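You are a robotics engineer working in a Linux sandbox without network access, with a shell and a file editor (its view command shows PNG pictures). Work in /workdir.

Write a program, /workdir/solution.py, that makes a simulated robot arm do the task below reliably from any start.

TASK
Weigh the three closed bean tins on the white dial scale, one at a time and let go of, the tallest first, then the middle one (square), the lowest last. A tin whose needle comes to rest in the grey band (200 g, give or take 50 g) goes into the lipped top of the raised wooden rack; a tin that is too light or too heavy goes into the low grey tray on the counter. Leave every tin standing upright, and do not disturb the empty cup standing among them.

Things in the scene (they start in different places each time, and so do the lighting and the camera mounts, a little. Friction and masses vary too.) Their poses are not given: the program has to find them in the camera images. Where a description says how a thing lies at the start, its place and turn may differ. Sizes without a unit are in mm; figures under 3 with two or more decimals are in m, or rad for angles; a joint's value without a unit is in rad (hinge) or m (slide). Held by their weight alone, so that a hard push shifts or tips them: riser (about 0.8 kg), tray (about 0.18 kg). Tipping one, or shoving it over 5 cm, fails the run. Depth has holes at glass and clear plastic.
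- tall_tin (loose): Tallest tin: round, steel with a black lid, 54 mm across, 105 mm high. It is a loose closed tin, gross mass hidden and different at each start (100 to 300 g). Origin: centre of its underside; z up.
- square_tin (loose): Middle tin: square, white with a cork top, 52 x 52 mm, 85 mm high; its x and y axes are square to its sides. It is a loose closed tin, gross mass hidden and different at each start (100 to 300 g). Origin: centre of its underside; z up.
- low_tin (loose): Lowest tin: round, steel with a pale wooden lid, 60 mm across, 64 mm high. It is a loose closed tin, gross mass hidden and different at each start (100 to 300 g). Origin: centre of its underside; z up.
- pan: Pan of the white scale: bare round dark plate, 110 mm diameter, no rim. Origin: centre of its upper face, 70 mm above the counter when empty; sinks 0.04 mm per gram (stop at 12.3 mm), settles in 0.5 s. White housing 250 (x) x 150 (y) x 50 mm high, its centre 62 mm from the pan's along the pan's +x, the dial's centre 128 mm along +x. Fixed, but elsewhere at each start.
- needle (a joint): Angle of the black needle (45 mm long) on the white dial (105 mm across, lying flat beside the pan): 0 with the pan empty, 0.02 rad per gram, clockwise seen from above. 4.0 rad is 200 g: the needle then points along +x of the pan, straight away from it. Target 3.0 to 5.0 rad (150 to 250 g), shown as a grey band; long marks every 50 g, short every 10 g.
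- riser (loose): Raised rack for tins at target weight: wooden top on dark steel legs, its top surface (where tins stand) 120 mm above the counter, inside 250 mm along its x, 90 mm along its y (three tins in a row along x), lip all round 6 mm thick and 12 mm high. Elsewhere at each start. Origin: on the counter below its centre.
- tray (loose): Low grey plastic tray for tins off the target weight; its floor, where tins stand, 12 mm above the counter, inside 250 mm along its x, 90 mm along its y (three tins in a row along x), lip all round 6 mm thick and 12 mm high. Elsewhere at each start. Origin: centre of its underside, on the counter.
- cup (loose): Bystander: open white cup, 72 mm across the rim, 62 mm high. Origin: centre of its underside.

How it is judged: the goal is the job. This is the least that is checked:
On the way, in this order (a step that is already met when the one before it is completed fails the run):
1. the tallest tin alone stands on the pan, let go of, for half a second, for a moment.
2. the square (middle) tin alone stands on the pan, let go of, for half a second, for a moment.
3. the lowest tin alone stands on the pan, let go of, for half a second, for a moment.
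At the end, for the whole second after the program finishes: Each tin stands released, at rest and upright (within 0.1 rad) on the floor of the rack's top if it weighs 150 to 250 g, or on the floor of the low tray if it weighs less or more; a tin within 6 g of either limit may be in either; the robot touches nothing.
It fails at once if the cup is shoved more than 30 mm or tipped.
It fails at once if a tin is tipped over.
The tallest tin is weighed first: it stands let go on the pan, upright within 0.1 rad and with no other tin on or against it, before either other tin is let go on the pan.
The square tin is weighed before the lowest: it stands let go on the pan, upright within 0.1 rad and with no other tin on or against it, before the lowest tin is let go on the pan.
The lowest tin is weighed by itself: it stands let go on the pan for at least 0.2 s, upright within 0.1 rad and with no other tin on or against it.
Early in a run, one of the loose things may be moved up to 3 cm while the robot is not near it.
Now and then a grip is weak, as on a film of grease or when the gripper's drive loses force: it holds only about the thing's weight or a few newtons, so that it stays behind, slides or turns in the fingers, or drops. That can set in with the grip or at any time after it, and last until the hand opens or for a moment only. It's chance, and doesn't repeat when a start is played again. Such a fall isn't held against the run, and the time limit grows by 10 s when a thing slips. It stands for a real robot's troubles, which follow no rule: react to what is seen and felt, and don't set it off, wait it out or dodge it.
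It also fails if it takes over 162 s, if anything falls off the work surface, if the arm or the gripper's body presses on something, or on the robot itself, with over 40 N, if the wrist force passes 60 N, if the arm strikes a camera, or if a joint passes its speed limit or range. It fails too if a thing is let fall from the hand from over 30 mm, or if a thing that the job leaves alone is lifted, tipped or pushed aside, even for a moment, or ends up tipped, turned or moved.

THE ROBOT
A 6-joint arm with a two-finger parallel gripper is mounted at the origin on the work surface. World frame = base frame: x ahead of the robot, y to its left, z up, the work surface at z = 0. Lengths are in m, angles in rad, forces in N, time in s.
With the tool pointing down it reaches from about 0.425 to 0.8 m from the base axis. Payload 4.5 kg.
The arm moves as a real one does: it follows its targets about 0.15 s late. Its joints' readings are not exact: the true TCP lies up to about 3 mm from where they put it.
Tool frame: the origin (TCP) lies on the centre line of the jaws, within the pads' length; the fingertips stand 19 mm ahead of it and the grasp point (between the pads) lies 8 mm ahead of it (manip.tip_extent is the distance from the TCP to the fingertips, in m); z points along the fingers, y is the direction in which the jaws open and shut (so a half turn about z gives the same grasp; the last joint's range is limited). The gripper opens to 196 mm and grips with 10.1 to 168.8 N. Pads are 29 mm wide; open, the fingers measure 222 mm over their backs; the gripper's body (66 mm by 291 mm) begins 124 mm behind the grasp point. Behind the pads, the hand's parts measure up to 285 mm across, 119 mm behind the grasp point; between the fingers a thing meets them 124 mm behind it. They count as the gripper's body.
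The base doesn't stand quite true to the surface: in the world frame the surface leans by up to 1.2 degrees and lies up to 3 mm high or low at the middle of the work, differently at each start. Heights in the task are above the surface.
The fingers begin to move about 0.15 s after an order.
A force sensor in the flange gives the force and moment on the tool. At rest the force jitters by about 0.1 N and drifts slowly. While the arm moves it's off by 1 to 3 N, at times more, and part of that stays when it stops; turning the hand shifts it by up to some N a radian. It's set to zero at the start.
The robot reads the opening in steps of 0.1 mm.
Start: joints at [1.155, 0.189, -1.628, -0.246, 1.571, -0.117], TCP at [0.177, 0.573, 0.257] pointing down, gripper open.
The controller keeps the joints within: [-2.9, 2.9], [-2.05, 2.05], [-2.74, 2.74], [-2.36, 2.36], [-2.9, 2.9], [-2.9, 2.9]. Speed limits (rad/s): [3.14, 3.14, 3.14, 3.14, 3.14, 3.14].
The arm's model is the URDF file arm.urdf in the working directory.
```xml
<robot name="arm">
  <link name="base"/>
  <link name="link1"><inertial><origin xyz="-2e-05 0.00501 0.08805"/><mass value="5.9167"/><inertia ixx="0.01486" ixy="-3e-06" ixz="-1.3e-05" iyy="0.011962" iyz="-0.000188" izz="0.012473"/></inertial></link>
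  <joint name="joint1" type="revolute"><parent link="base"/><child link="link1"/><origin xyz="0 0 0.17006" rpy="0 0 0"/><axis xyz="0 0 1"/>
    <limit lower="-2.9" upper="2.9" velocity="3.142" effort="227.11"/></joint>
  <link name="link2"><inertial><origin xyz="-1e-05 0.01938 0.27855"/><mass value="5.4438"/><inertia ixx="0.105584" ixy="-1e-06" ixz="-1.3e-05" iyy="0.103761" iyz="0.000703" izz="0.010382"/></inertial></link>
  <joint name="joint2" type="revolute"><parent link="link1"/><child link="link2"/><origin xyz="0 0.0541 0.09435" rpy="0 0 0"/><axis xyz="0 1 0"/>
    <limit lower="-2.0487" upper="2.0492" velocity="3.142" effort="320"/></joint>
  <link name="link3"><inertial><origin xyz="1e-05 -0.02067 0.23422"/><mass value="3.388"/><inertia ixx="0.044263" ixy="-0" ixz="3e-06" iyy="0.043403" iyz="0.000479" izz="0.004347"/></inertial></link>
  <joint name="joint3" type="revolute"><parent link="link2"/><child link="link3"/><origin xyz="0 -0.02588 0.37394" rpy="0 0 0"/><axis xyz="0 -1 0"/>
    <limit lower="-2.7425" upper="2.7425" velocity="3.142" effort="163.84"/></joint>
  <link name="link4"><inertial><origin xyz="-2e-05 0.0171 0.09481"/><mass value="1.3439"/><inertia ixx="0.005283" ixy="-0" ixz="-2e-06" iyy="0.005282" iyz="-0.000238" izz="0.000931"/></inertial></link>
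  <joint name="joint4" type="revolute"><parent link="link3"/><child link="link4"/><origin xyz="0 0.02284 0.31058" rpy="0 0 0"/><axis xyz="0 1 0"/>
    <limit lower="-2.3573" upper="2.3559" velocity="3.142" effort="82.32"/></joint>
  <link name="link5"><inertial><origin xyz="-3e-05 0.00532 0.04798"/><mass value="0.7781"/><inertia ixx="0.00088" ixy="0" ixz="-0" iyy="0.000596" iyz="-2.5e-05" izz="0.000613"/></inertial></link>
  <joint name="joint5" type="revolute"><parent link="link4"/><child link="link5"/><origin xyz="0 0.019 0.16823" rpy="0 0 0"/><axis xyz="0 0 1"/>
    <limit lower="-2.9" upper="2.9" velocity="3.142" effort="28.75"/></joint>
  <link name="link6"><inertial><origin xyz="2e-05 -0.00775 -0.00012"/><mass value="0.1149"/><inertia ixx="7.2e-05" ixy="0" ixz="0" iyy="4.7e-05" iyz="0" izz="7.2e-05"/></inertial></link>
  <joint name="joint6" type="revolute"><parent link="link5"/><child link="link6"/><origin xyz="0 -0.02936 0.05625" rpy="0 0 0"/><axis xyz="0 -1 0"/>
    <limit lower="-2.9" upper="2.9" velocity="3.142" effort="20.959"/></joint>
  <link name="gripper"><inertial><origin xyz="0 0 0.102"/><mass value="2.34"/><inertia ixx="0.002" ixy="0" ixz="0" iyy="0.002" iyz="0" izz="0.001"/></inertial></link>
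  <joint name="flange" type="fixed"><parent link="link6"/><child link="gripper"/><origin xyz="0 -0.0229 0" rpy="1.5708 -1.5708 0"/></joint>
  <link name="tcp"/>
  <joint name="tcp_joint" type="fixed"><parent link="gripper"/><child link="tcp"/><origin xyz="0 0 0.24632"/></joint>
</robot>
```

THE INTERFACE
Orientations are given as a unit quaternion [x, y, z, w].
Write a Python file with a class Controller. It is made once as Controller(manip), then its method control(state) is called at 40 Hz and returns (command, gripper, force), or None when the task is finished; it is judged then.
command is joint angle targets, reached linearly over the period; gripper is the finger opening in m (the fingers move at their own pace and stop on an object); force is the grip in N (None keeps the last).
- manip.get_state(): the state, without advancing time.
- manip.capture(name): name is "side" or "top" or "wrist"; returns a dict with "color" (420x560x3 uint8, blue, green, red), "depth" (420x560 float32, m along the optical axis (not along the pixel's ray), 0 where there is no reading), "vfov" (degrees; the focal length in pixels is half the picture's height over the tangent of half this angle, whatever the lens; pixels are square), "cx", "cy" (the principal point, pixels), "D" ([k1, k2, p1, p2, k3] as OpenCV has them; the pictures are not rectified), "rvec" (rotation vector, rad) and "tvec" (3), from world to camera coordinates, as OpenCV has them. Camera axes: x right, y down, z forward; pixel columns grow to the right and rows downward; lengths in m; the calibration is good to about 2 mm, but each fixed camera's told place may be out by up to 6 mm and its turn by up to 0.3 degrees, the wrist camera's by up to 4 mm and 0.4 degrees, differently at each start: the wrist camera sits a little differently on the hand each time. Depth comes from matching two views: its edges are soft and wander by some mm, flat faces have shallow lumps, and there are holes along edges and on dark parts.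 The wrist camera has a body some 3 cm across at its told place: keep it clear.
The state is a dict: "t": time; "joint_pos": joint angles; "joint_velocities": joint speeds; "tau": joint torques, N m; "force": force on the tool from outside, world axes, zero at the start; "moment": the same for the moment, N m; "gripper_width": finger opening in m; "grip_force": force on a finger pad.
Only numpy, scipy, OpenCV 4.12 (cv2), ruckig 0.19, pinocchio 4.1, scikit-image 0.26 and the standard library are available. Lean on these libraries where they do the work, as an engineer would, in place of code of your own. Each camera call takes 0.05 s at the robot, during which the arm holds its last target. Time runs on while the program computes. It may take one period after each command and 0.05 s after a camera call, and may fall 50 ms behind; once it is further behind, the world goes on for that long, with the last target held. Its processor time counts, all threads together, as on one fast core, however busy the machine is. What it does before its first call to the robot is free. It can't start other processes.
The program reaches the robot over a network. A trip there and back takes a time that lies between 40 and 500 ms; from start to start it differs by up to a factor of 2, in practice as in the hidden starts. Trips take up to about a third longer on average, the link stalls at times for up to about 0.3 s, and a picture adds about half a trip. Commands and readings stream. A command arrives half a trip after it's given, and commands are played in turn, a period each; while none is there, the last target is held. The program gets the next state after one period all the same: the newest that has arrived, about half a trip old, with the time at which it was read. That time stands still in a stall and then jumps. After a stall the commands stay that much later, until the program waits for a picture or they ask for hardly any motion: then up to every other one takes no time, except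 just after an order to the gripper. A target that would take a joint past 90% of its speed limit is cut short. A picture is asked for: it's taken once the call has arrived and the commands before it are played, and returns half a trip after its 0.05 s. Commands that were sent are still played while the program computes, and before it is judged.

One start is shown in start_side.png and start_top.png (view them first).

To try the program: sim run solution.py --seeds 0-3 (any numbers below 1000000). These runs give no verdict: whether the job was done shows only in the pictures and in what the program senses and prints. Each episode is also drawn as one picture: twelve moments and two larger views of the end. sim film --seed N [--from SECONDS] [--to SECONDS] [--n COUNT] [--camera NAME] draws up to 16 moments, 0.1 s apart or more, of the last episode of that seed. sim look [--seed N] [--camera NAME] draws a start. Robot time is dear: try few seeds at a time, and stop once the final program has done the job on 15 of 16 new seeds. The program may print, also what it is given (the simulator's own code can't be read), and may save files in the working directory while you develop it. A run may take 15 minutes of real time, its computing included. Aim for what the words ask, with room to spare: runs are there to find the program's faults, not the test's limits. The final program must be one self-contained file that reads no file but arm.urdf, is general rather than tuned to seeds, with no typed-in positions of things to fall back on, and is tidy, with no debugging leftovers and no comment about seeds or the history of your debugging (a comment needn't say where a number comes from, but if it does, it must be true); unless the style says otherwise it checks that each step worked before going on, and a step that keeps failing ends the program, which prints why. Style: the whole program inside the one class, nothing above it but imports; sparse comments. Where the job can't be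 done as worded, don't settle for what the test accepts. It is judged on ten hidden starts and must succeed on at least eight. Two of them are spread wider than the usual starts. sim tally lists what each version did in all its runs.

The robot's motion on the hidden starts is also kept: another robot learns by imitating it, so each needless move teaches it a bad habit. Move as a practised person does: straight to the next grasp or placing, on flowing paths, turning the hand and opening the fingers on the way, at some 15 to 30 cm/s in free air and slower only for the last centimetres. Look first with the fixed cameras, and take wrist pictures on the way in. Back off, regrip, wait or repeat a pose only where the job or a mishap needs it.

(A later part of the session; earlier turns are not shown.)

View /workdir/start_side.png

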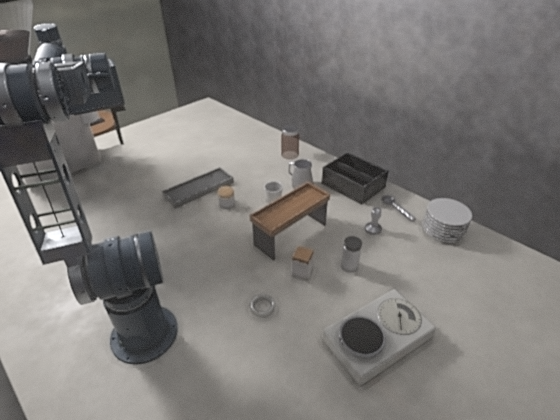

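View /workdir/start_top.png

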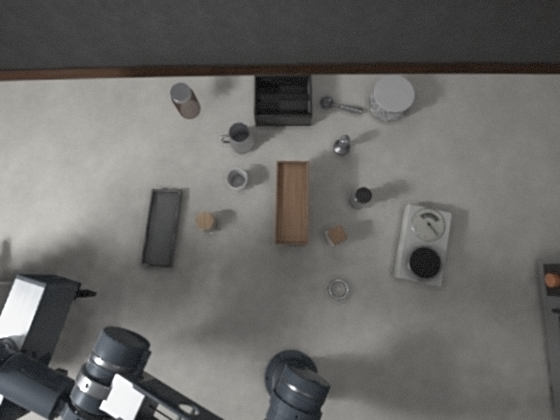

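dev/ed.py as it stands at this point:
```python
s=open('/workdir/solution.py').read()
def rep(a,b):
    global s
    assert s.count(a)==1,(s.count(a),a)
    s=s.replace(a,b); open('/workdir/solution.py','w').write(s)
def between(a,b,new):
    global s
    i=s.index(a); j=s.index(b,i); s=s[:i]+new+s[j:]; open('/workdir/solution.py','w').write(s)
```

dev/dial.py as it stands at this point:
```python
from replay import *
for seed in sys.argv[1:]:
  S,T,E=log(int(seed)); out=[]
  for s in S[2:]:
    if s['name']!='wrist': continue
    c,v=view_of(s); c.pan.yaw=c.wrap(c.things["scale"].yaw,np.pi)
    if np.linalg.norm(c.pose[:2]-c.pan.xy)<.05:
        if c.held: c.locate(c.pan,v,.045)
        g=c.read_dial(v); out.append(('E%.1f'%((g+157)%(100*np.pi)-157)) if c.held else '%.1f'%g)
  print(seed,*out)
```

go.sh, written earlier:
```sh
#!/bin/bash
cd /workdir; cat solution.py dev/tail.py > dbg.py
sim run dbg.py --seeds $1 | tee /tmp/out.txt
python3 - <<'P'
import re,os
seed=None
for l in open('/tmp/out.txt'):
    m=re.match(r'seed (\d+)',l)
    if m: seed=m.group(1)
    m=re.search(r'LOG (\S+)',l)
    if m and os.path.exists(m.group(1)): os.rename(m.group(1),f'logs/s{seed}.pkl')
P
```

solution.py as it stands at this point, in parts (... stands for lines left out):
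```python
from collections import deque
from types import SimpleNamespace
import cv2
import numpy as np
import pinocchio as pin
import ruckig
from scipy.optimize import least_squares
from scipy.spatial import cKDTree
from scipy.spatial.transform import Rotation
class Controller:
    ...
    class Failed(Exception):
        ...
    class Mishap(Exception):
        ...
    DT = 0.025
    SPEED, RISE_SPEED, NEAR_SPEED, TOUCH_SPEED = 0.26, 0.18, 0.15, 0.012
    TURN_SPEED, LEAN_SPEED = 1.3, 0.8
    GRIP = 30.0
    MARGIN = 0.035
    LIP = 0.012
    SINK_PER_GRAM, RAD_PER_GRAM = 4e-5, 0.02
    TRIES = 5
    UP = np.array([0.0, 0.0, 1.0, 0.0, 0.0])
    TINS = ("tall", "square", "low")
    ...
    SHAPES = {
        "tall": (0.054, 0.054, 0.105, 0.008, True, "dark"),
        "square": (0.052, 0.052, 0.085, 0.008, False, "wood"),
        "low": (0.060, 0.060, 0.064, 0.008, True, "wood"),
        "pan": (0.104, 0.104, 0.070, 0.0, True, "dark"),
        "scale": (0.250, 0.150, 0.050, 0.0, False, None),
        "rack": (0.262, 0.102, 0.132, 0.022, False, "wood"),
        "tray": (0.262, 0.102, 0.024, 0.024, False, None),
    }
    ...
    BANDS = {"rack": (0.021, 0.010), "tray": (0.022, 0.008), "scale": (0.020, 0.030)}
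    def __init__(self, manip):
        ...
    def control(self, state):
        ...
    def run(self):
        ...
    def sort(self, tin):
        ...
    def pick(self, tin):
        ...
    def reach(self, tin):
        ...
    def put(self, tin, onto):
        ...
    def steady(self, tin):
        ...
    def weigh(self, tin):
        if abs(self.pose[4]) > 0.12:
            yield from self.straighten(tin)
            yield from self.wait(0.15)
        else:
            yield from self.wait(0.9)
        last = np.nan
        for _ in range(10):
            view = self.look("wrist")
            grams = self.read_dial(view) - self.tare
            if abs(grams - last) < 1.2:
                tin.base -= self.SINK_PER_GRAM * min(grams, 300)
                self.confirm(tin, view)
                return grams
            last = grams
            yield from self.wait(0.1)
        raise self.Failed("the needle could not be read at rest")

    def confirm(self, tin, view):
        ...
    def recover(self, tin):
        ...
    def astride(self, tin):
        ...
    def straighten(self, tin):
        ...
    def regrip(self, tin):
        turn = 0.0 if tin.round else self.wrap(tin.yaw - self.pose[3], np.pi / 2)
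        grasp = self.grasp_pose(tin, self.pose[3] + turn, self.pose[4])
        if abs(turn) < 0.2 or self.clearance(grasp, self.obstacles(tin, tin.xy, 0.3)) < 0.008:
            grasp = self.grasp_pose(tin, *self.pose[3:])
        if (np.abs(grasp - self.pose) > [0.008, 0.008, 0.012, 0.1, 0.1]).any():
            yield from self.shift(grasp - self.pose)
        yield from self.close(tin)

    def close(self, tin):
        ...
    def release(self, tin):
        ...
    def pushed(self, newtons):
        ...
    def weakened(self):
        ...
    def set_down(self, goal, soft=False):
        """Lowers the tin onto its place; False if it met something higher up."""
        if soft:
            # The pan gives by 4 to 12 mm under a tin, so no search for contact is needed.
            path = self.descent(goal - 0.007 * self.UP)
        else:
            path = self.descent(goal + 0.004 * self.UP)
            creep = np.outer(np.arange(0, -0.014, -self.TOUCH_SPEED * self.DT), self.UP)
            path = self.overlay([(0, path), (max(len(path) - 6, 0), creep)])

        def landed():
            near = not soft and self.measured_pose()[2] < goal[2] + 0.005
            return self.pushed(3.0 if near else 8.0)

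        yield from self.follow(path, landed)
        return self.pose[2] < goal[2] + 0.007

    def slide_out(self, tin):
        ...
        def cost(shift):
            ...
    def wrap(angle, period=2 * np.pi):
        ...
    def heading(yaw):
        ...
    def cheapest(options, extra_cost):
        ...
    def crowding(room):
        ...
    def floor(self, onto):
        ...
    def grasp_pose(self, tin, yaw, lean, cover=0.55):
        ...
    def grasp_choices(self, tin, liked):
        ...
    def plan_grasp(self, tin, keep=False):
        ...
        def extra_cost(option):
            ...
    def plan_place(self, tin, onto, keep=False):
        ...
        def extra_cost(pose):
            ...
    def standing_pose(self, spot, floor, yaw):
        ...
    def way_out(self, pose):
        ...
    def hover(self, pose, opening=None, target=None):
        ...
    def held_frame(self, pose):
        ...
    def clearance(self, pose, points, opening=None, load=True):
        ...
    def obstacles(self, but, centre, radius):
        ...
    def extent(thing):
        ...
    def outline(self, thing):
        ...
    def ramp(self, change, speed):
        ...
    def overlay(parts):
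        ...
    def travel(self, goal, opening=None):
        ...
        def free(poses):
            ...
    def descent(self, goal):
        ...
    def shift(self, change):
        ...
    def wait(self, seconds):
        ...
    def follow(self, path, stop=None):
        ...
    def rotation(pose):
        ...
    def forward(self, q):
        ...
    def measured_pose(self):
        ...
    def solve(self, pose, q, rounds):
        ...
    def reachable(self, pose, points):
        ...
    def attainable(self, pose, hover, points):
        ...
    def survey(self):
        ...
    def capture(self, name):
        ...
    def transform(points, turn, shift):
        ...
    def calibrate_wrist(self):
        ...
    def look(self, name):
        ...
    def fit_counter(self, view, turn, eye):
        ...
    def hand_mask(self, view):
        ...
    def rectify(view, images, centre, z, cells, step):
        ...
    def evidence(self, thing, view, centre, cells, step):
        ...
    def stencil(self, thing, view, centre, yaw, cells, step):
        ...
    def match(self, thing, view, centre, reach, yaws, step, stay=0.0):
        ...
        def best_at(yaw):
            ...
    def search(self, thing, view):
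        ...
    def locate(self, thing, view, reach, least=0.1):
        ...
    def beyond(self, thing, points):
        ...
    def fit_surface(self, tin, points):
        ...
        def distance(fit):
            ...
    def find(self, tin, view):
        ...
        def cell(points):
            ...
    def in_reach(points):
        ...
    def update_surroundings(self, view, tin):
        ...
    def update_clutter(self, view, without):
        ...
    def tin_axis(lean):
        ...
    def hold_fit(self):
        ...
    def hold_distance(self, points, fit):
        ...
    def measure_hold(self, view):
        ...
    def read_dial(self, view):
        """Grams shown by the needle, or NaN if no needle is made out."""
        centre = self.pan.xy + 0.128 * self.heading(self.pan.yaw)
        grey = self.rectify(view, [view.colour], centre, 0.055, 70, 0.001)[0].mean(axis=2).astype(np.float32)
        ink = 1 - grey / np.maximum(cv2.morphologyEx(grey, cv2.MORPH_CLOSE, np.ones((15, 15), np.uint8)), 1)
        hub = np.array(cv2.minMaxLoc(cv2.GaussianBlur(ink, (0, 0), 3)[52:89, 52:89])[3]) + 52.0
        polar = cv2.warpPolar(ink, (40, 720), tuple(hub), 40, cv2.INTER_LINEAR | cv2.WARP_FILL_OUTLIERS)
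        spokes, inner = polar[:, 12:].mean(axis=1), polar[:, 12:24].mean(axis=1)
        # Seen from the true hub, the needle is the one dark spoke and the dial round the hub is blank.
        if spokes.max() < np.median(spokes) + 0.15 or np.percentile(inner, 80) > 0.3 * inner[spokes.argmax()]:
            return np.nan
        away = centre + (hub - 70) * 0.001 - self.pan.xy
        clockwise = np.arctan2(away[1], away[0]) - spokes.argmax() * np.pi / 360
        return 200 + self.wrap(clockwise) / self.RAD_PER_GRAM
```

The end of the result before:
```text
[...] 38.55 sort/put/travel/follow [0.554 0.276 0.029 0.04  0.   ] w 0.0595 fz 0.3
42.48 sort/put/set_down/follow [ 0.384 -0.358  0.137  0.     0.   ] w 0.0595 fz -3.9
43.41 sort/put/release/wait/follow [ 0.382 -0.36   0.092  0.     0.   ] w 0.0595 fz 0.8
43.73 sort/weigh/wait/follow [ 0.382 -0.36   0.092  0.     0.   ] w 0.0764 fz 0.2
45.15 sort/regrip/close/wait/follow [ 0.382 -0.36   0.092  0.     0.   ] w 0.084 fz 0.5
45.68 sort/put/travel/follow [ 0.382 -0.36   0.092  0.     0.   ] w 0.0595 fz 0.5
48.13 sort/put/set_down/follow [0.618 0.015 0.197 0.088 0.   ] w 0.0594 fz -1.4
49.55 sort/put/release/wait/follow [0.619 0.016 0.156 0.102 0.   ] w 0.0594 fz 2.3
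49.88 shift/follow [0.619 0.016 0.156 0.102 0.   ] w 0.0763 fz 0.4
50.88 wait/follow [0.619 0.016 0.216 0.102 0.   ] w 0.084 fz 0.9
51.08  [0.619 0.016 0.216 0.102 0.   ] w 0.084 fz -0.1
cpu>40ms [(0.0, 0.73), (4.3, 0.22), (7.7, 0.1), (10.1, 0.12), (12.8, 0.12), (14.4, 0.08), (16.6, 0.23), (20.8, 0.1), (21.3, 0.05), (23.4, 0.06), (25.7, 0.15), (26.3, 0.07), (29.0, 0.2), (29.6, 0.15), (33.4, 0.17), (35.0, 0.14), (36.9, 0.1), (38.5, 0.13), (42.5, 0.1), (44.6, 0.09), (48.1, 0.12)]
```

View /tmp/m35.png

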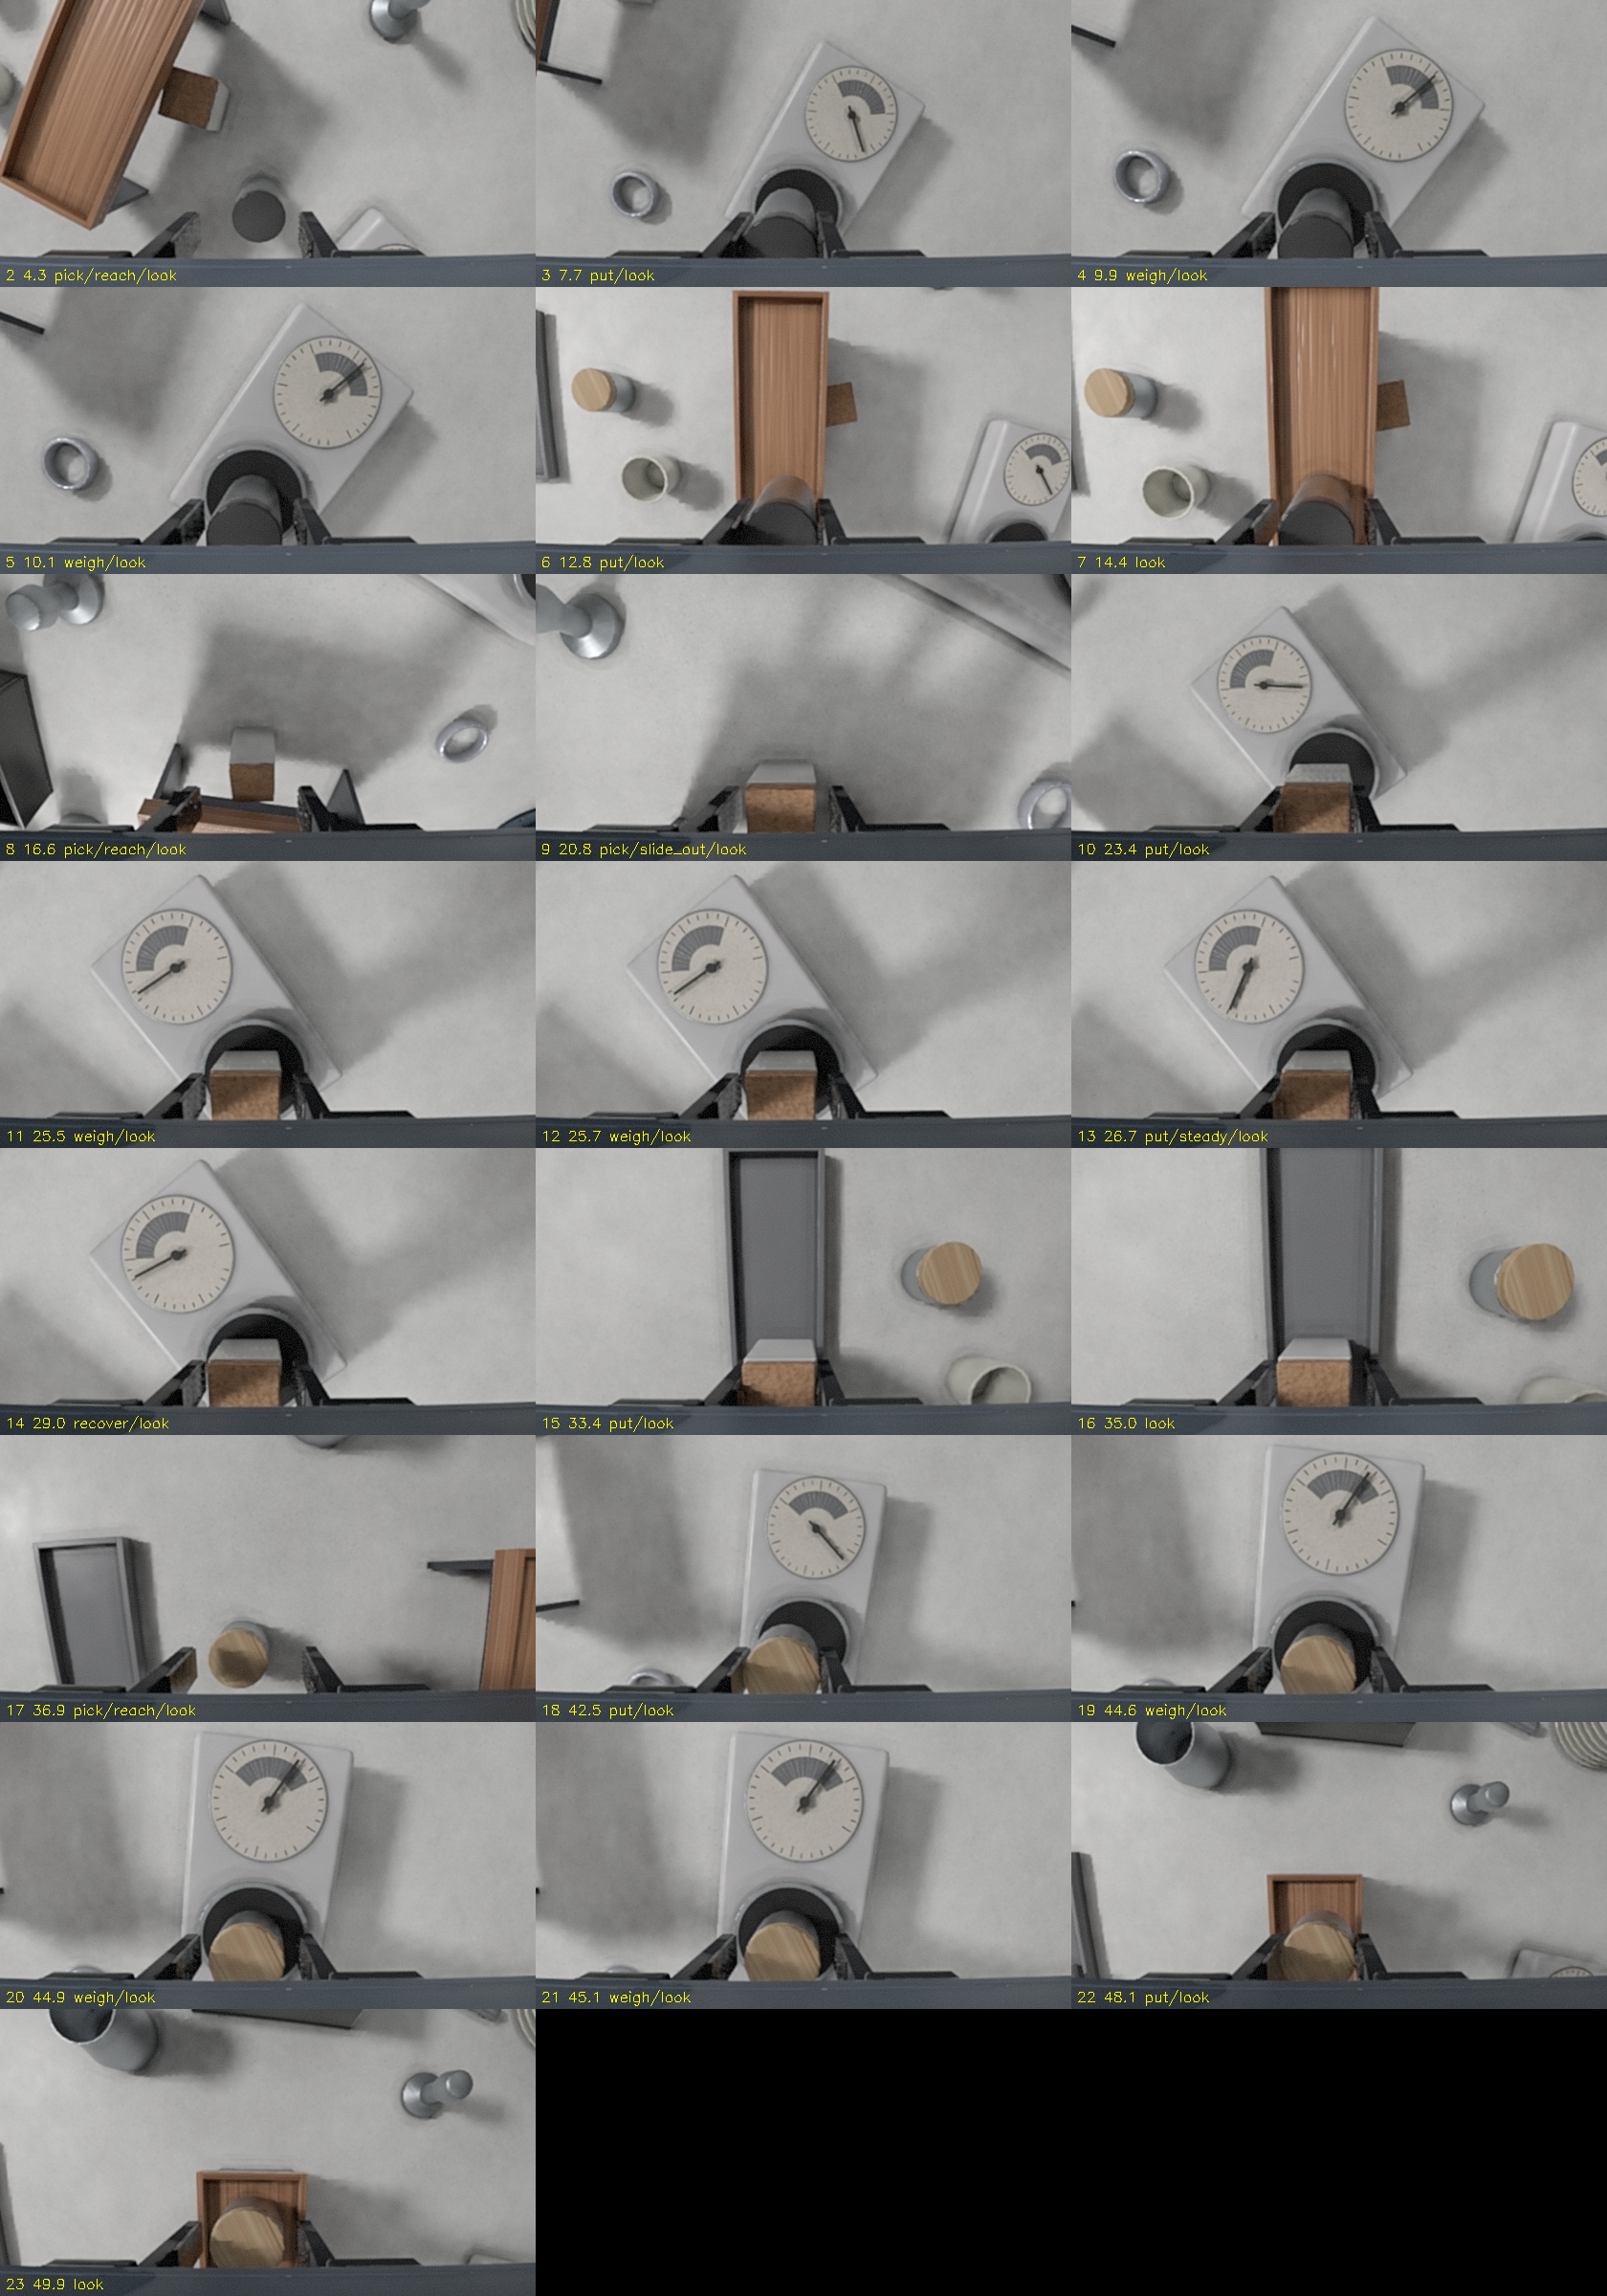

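```bash
cd /workdir/dev; python3 - <<'E'
from ed import *
between("        grey = self.rectify(view, [view.colour], centre","        away = centre",'''        grey = self.rectify(view, [view.colour], centre, 0.055, 75, 0.001)[0].mean(axis=2).astype(np.float32)
        ink = 1 - grey / np.maximum(cv2.morphologyEx(grey, cv2.MORPH_CLOSE, np.ones((15, 15), np.uint8)), 1)
        # The dial's rim shows roughly where the needle's hub is; the hub is the darkest spot there.
        rim = cv2.circle(np.zeros((111, 111), np.float32), (55, 55), 52, 1, 3)
        col, row = np.add(cv2.minMaxLoc(cv2.matchTemplate(ink, rim, cv2.TM_CCORR))[3], 50)
        hub = np.add(cv2.minMaxLoc(cv2.GaussianBlur(ink, (0, 0), 3)[row:row + 11, col:col + 11])[3], [col, row])
        spokes = cv2.warpPolar(ink, (40, 720), tuple(map(float, hub)), 40, cv2.INTER_LINEAR)[:, 12:].mean(axis=1)
        if spokes.max() < np.median(spokes) + 0.15 or ink[hub[1], hub[0]] < 0.3:
            return np.nan
''')
rep("(hub - 70)","(hub - 75)")
rep("np.arange(0, -0.014, -self","np.arange(0, -0.009, -self")
rep("tin.base -= self.SINK_PER_GRAM * min(grams, 300)","tin.base = self.pan.height - self.SINK_PER_GRAM * min(grams, 300)")
rep("[0.008, 0.008, 0.012, 0.1, 0.1]","[0.008, 0.008, 0.009, 0.1, 0.1]")
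rep('''        if abs(self.pose[4]) > 0.12:
            yield from self.straighten(tin)
''','''        tin.base -= self.PAN_PRESS
        if abs(self.pose[4]) > 0.12:
            yield from self.straighten(tin)
''')
rep("goal - 0.007 * self.UP","goal - self.PAN_PRESS * self.UP")
rep("    TRIES = 5\n","    PAN_PRESS = 0.007\n    TRIES = 5\n")
E
cd ..; export OMP_NUM_THREADS=1 OPENBLAS_NUM_THREADS=1; python3 dev/dial.py 0 1 2 3 5 25 33 35
cat > dev/drop.py <<'E'

_Logged = Controller
class Controller(_Logged):
    """Test only: opens the fingers for a moment in mid-carry, once per tin."""
    WHEN = {'tall': 1, 'square': 2, 'low': 1}
    done = {}; until = -1; seen = {}
    def control(self, state):
        r = super().control(state)
        names = self.log['ticks'][-1]['names']
        if r is None: return r
        if self.held and 'travel' in names:
            tin = self.held.tin
            leg = 2 if tin.base > 0.05 else 1
            if tin.name not in self.done and leg == self.WHEN[tin.name] and np.linalg.norm(self.pose[:2] - tin.xy) > 0.17:
                self.done[tin.name] = 1; self.until = len(self.log['ticks']) + 8; self.w = state['gripper_width'] + 0.004
                print('drop', tin.name, round(state['t'], 1))
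        if len(self.log['ticks']) < self.until: return r[0], self.w, r[2]
        return r
E
sed -i 's#cat solution.py dev/tail.py#cat solution.py dev/tail.py $2#' dev/go.sh; dev/go.sh 3,7,8,10 dev/drop.py
```

```text
0 E0.8 178.0 178.4 E1.3 277.1 277.9 E0.9 145.8 145.3
1 E-0.6 260.9 263.9 265.2 265.7 E-2.1 197.7 199.0 200.4 E-2.0 197.9 199.2 199.6
2 E0.4 234.7 236.5 236.9 E0.5 166.3 166.7 166.7 E-0.4 201.6 202.4
3 E0.3 176.7 180.6 183.6 184.9 E-0.5 232.6 240.5 246.1 247.4
5 E-0.2 254.3 256.5 E-1.0 323.1 323.9 E-1.2 201.3 201.3
25 E-1.1 176.5 176.9 E-0.7 263.0 265.2 266.5 267.0 E-2.5 158.1 158.6
33 E0.3 207.2 207.7 E6.2 223.5 226.0 E0.0 nan nan
35 E0.6 209.2 210.1 E-1.9 124.6 124.2 E97.6 129.9 E-0.6 222.0 223.3 223.3
seed 3: ran (30.15 s, 0.58 s of it while the program computed)
  peaks (forces smoothed over 0.04 s; joint_speed as a share of its limit): {'wrist_N': 11.11, 'joint_speed': 0.87}
  printed:
    LOG logs/r1799226853107387371.pkl
    tall tin: 184 g, in the rack
    drop square 26.1
    square tin: slipped out of the fingers
    stopped: the way leads beyond the arm's reach
seed 7: ran (31.25 s, 0.75 s of it while the program computed)
  peaks (forces smoothed over 0.04 s; joint_speed as a share of its limit): {'wrist_N': 9.75, 'joint_speed': 0.21}
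  printed:
    LOG logs/r1799226857132326934.pkl
    drop tall 7.8
    tall tin: 213 g, in the rack
    drop square 28.5
    square tin: slipped out of the fingers
    stopped: there is no room for the fingers round the square tin
seed 8: ran (9.07 s, 0.49 s of it while the program computed)
  peaks (forces smoothed over 0.04 s; joint_speed as a share of its limit): {'wrist_N': 3.82, 'joint_speed': 0.19}
  printed:
    LOG logs/r1799226857543191536.pkl
    drop tall 6.5
    tall tin: slipped out of the fingers
    stopped: there is no room for the fingers round the tall tin
seed 10: ran (27.57 s, 0.77 s of it while the program computed)
  peaks (forces smoothed over 0.04 s; joint_speed as a share of its limit): {'wrist_N': 7.93, 'joint_speed': 0.34}
  printed:
    LOG logs/r1799226858169341742.pkl
    tall tin: 191 g, in the rack
    drop square 25.0
    square tin: slipped out of the fingers
    stopped: there is no room for the fingers round the square tin
seed 3 drawn, picture: /workdir/pics/film_29_3.png
seed 7 drawn, picture: /workdir/pics/film_29_7.png
seed 8 drawn, picture: /workdir/pics/film_29_8.png
seed 10 drawn, picture: /workdir/pics/film_29_10.png
4 run
```

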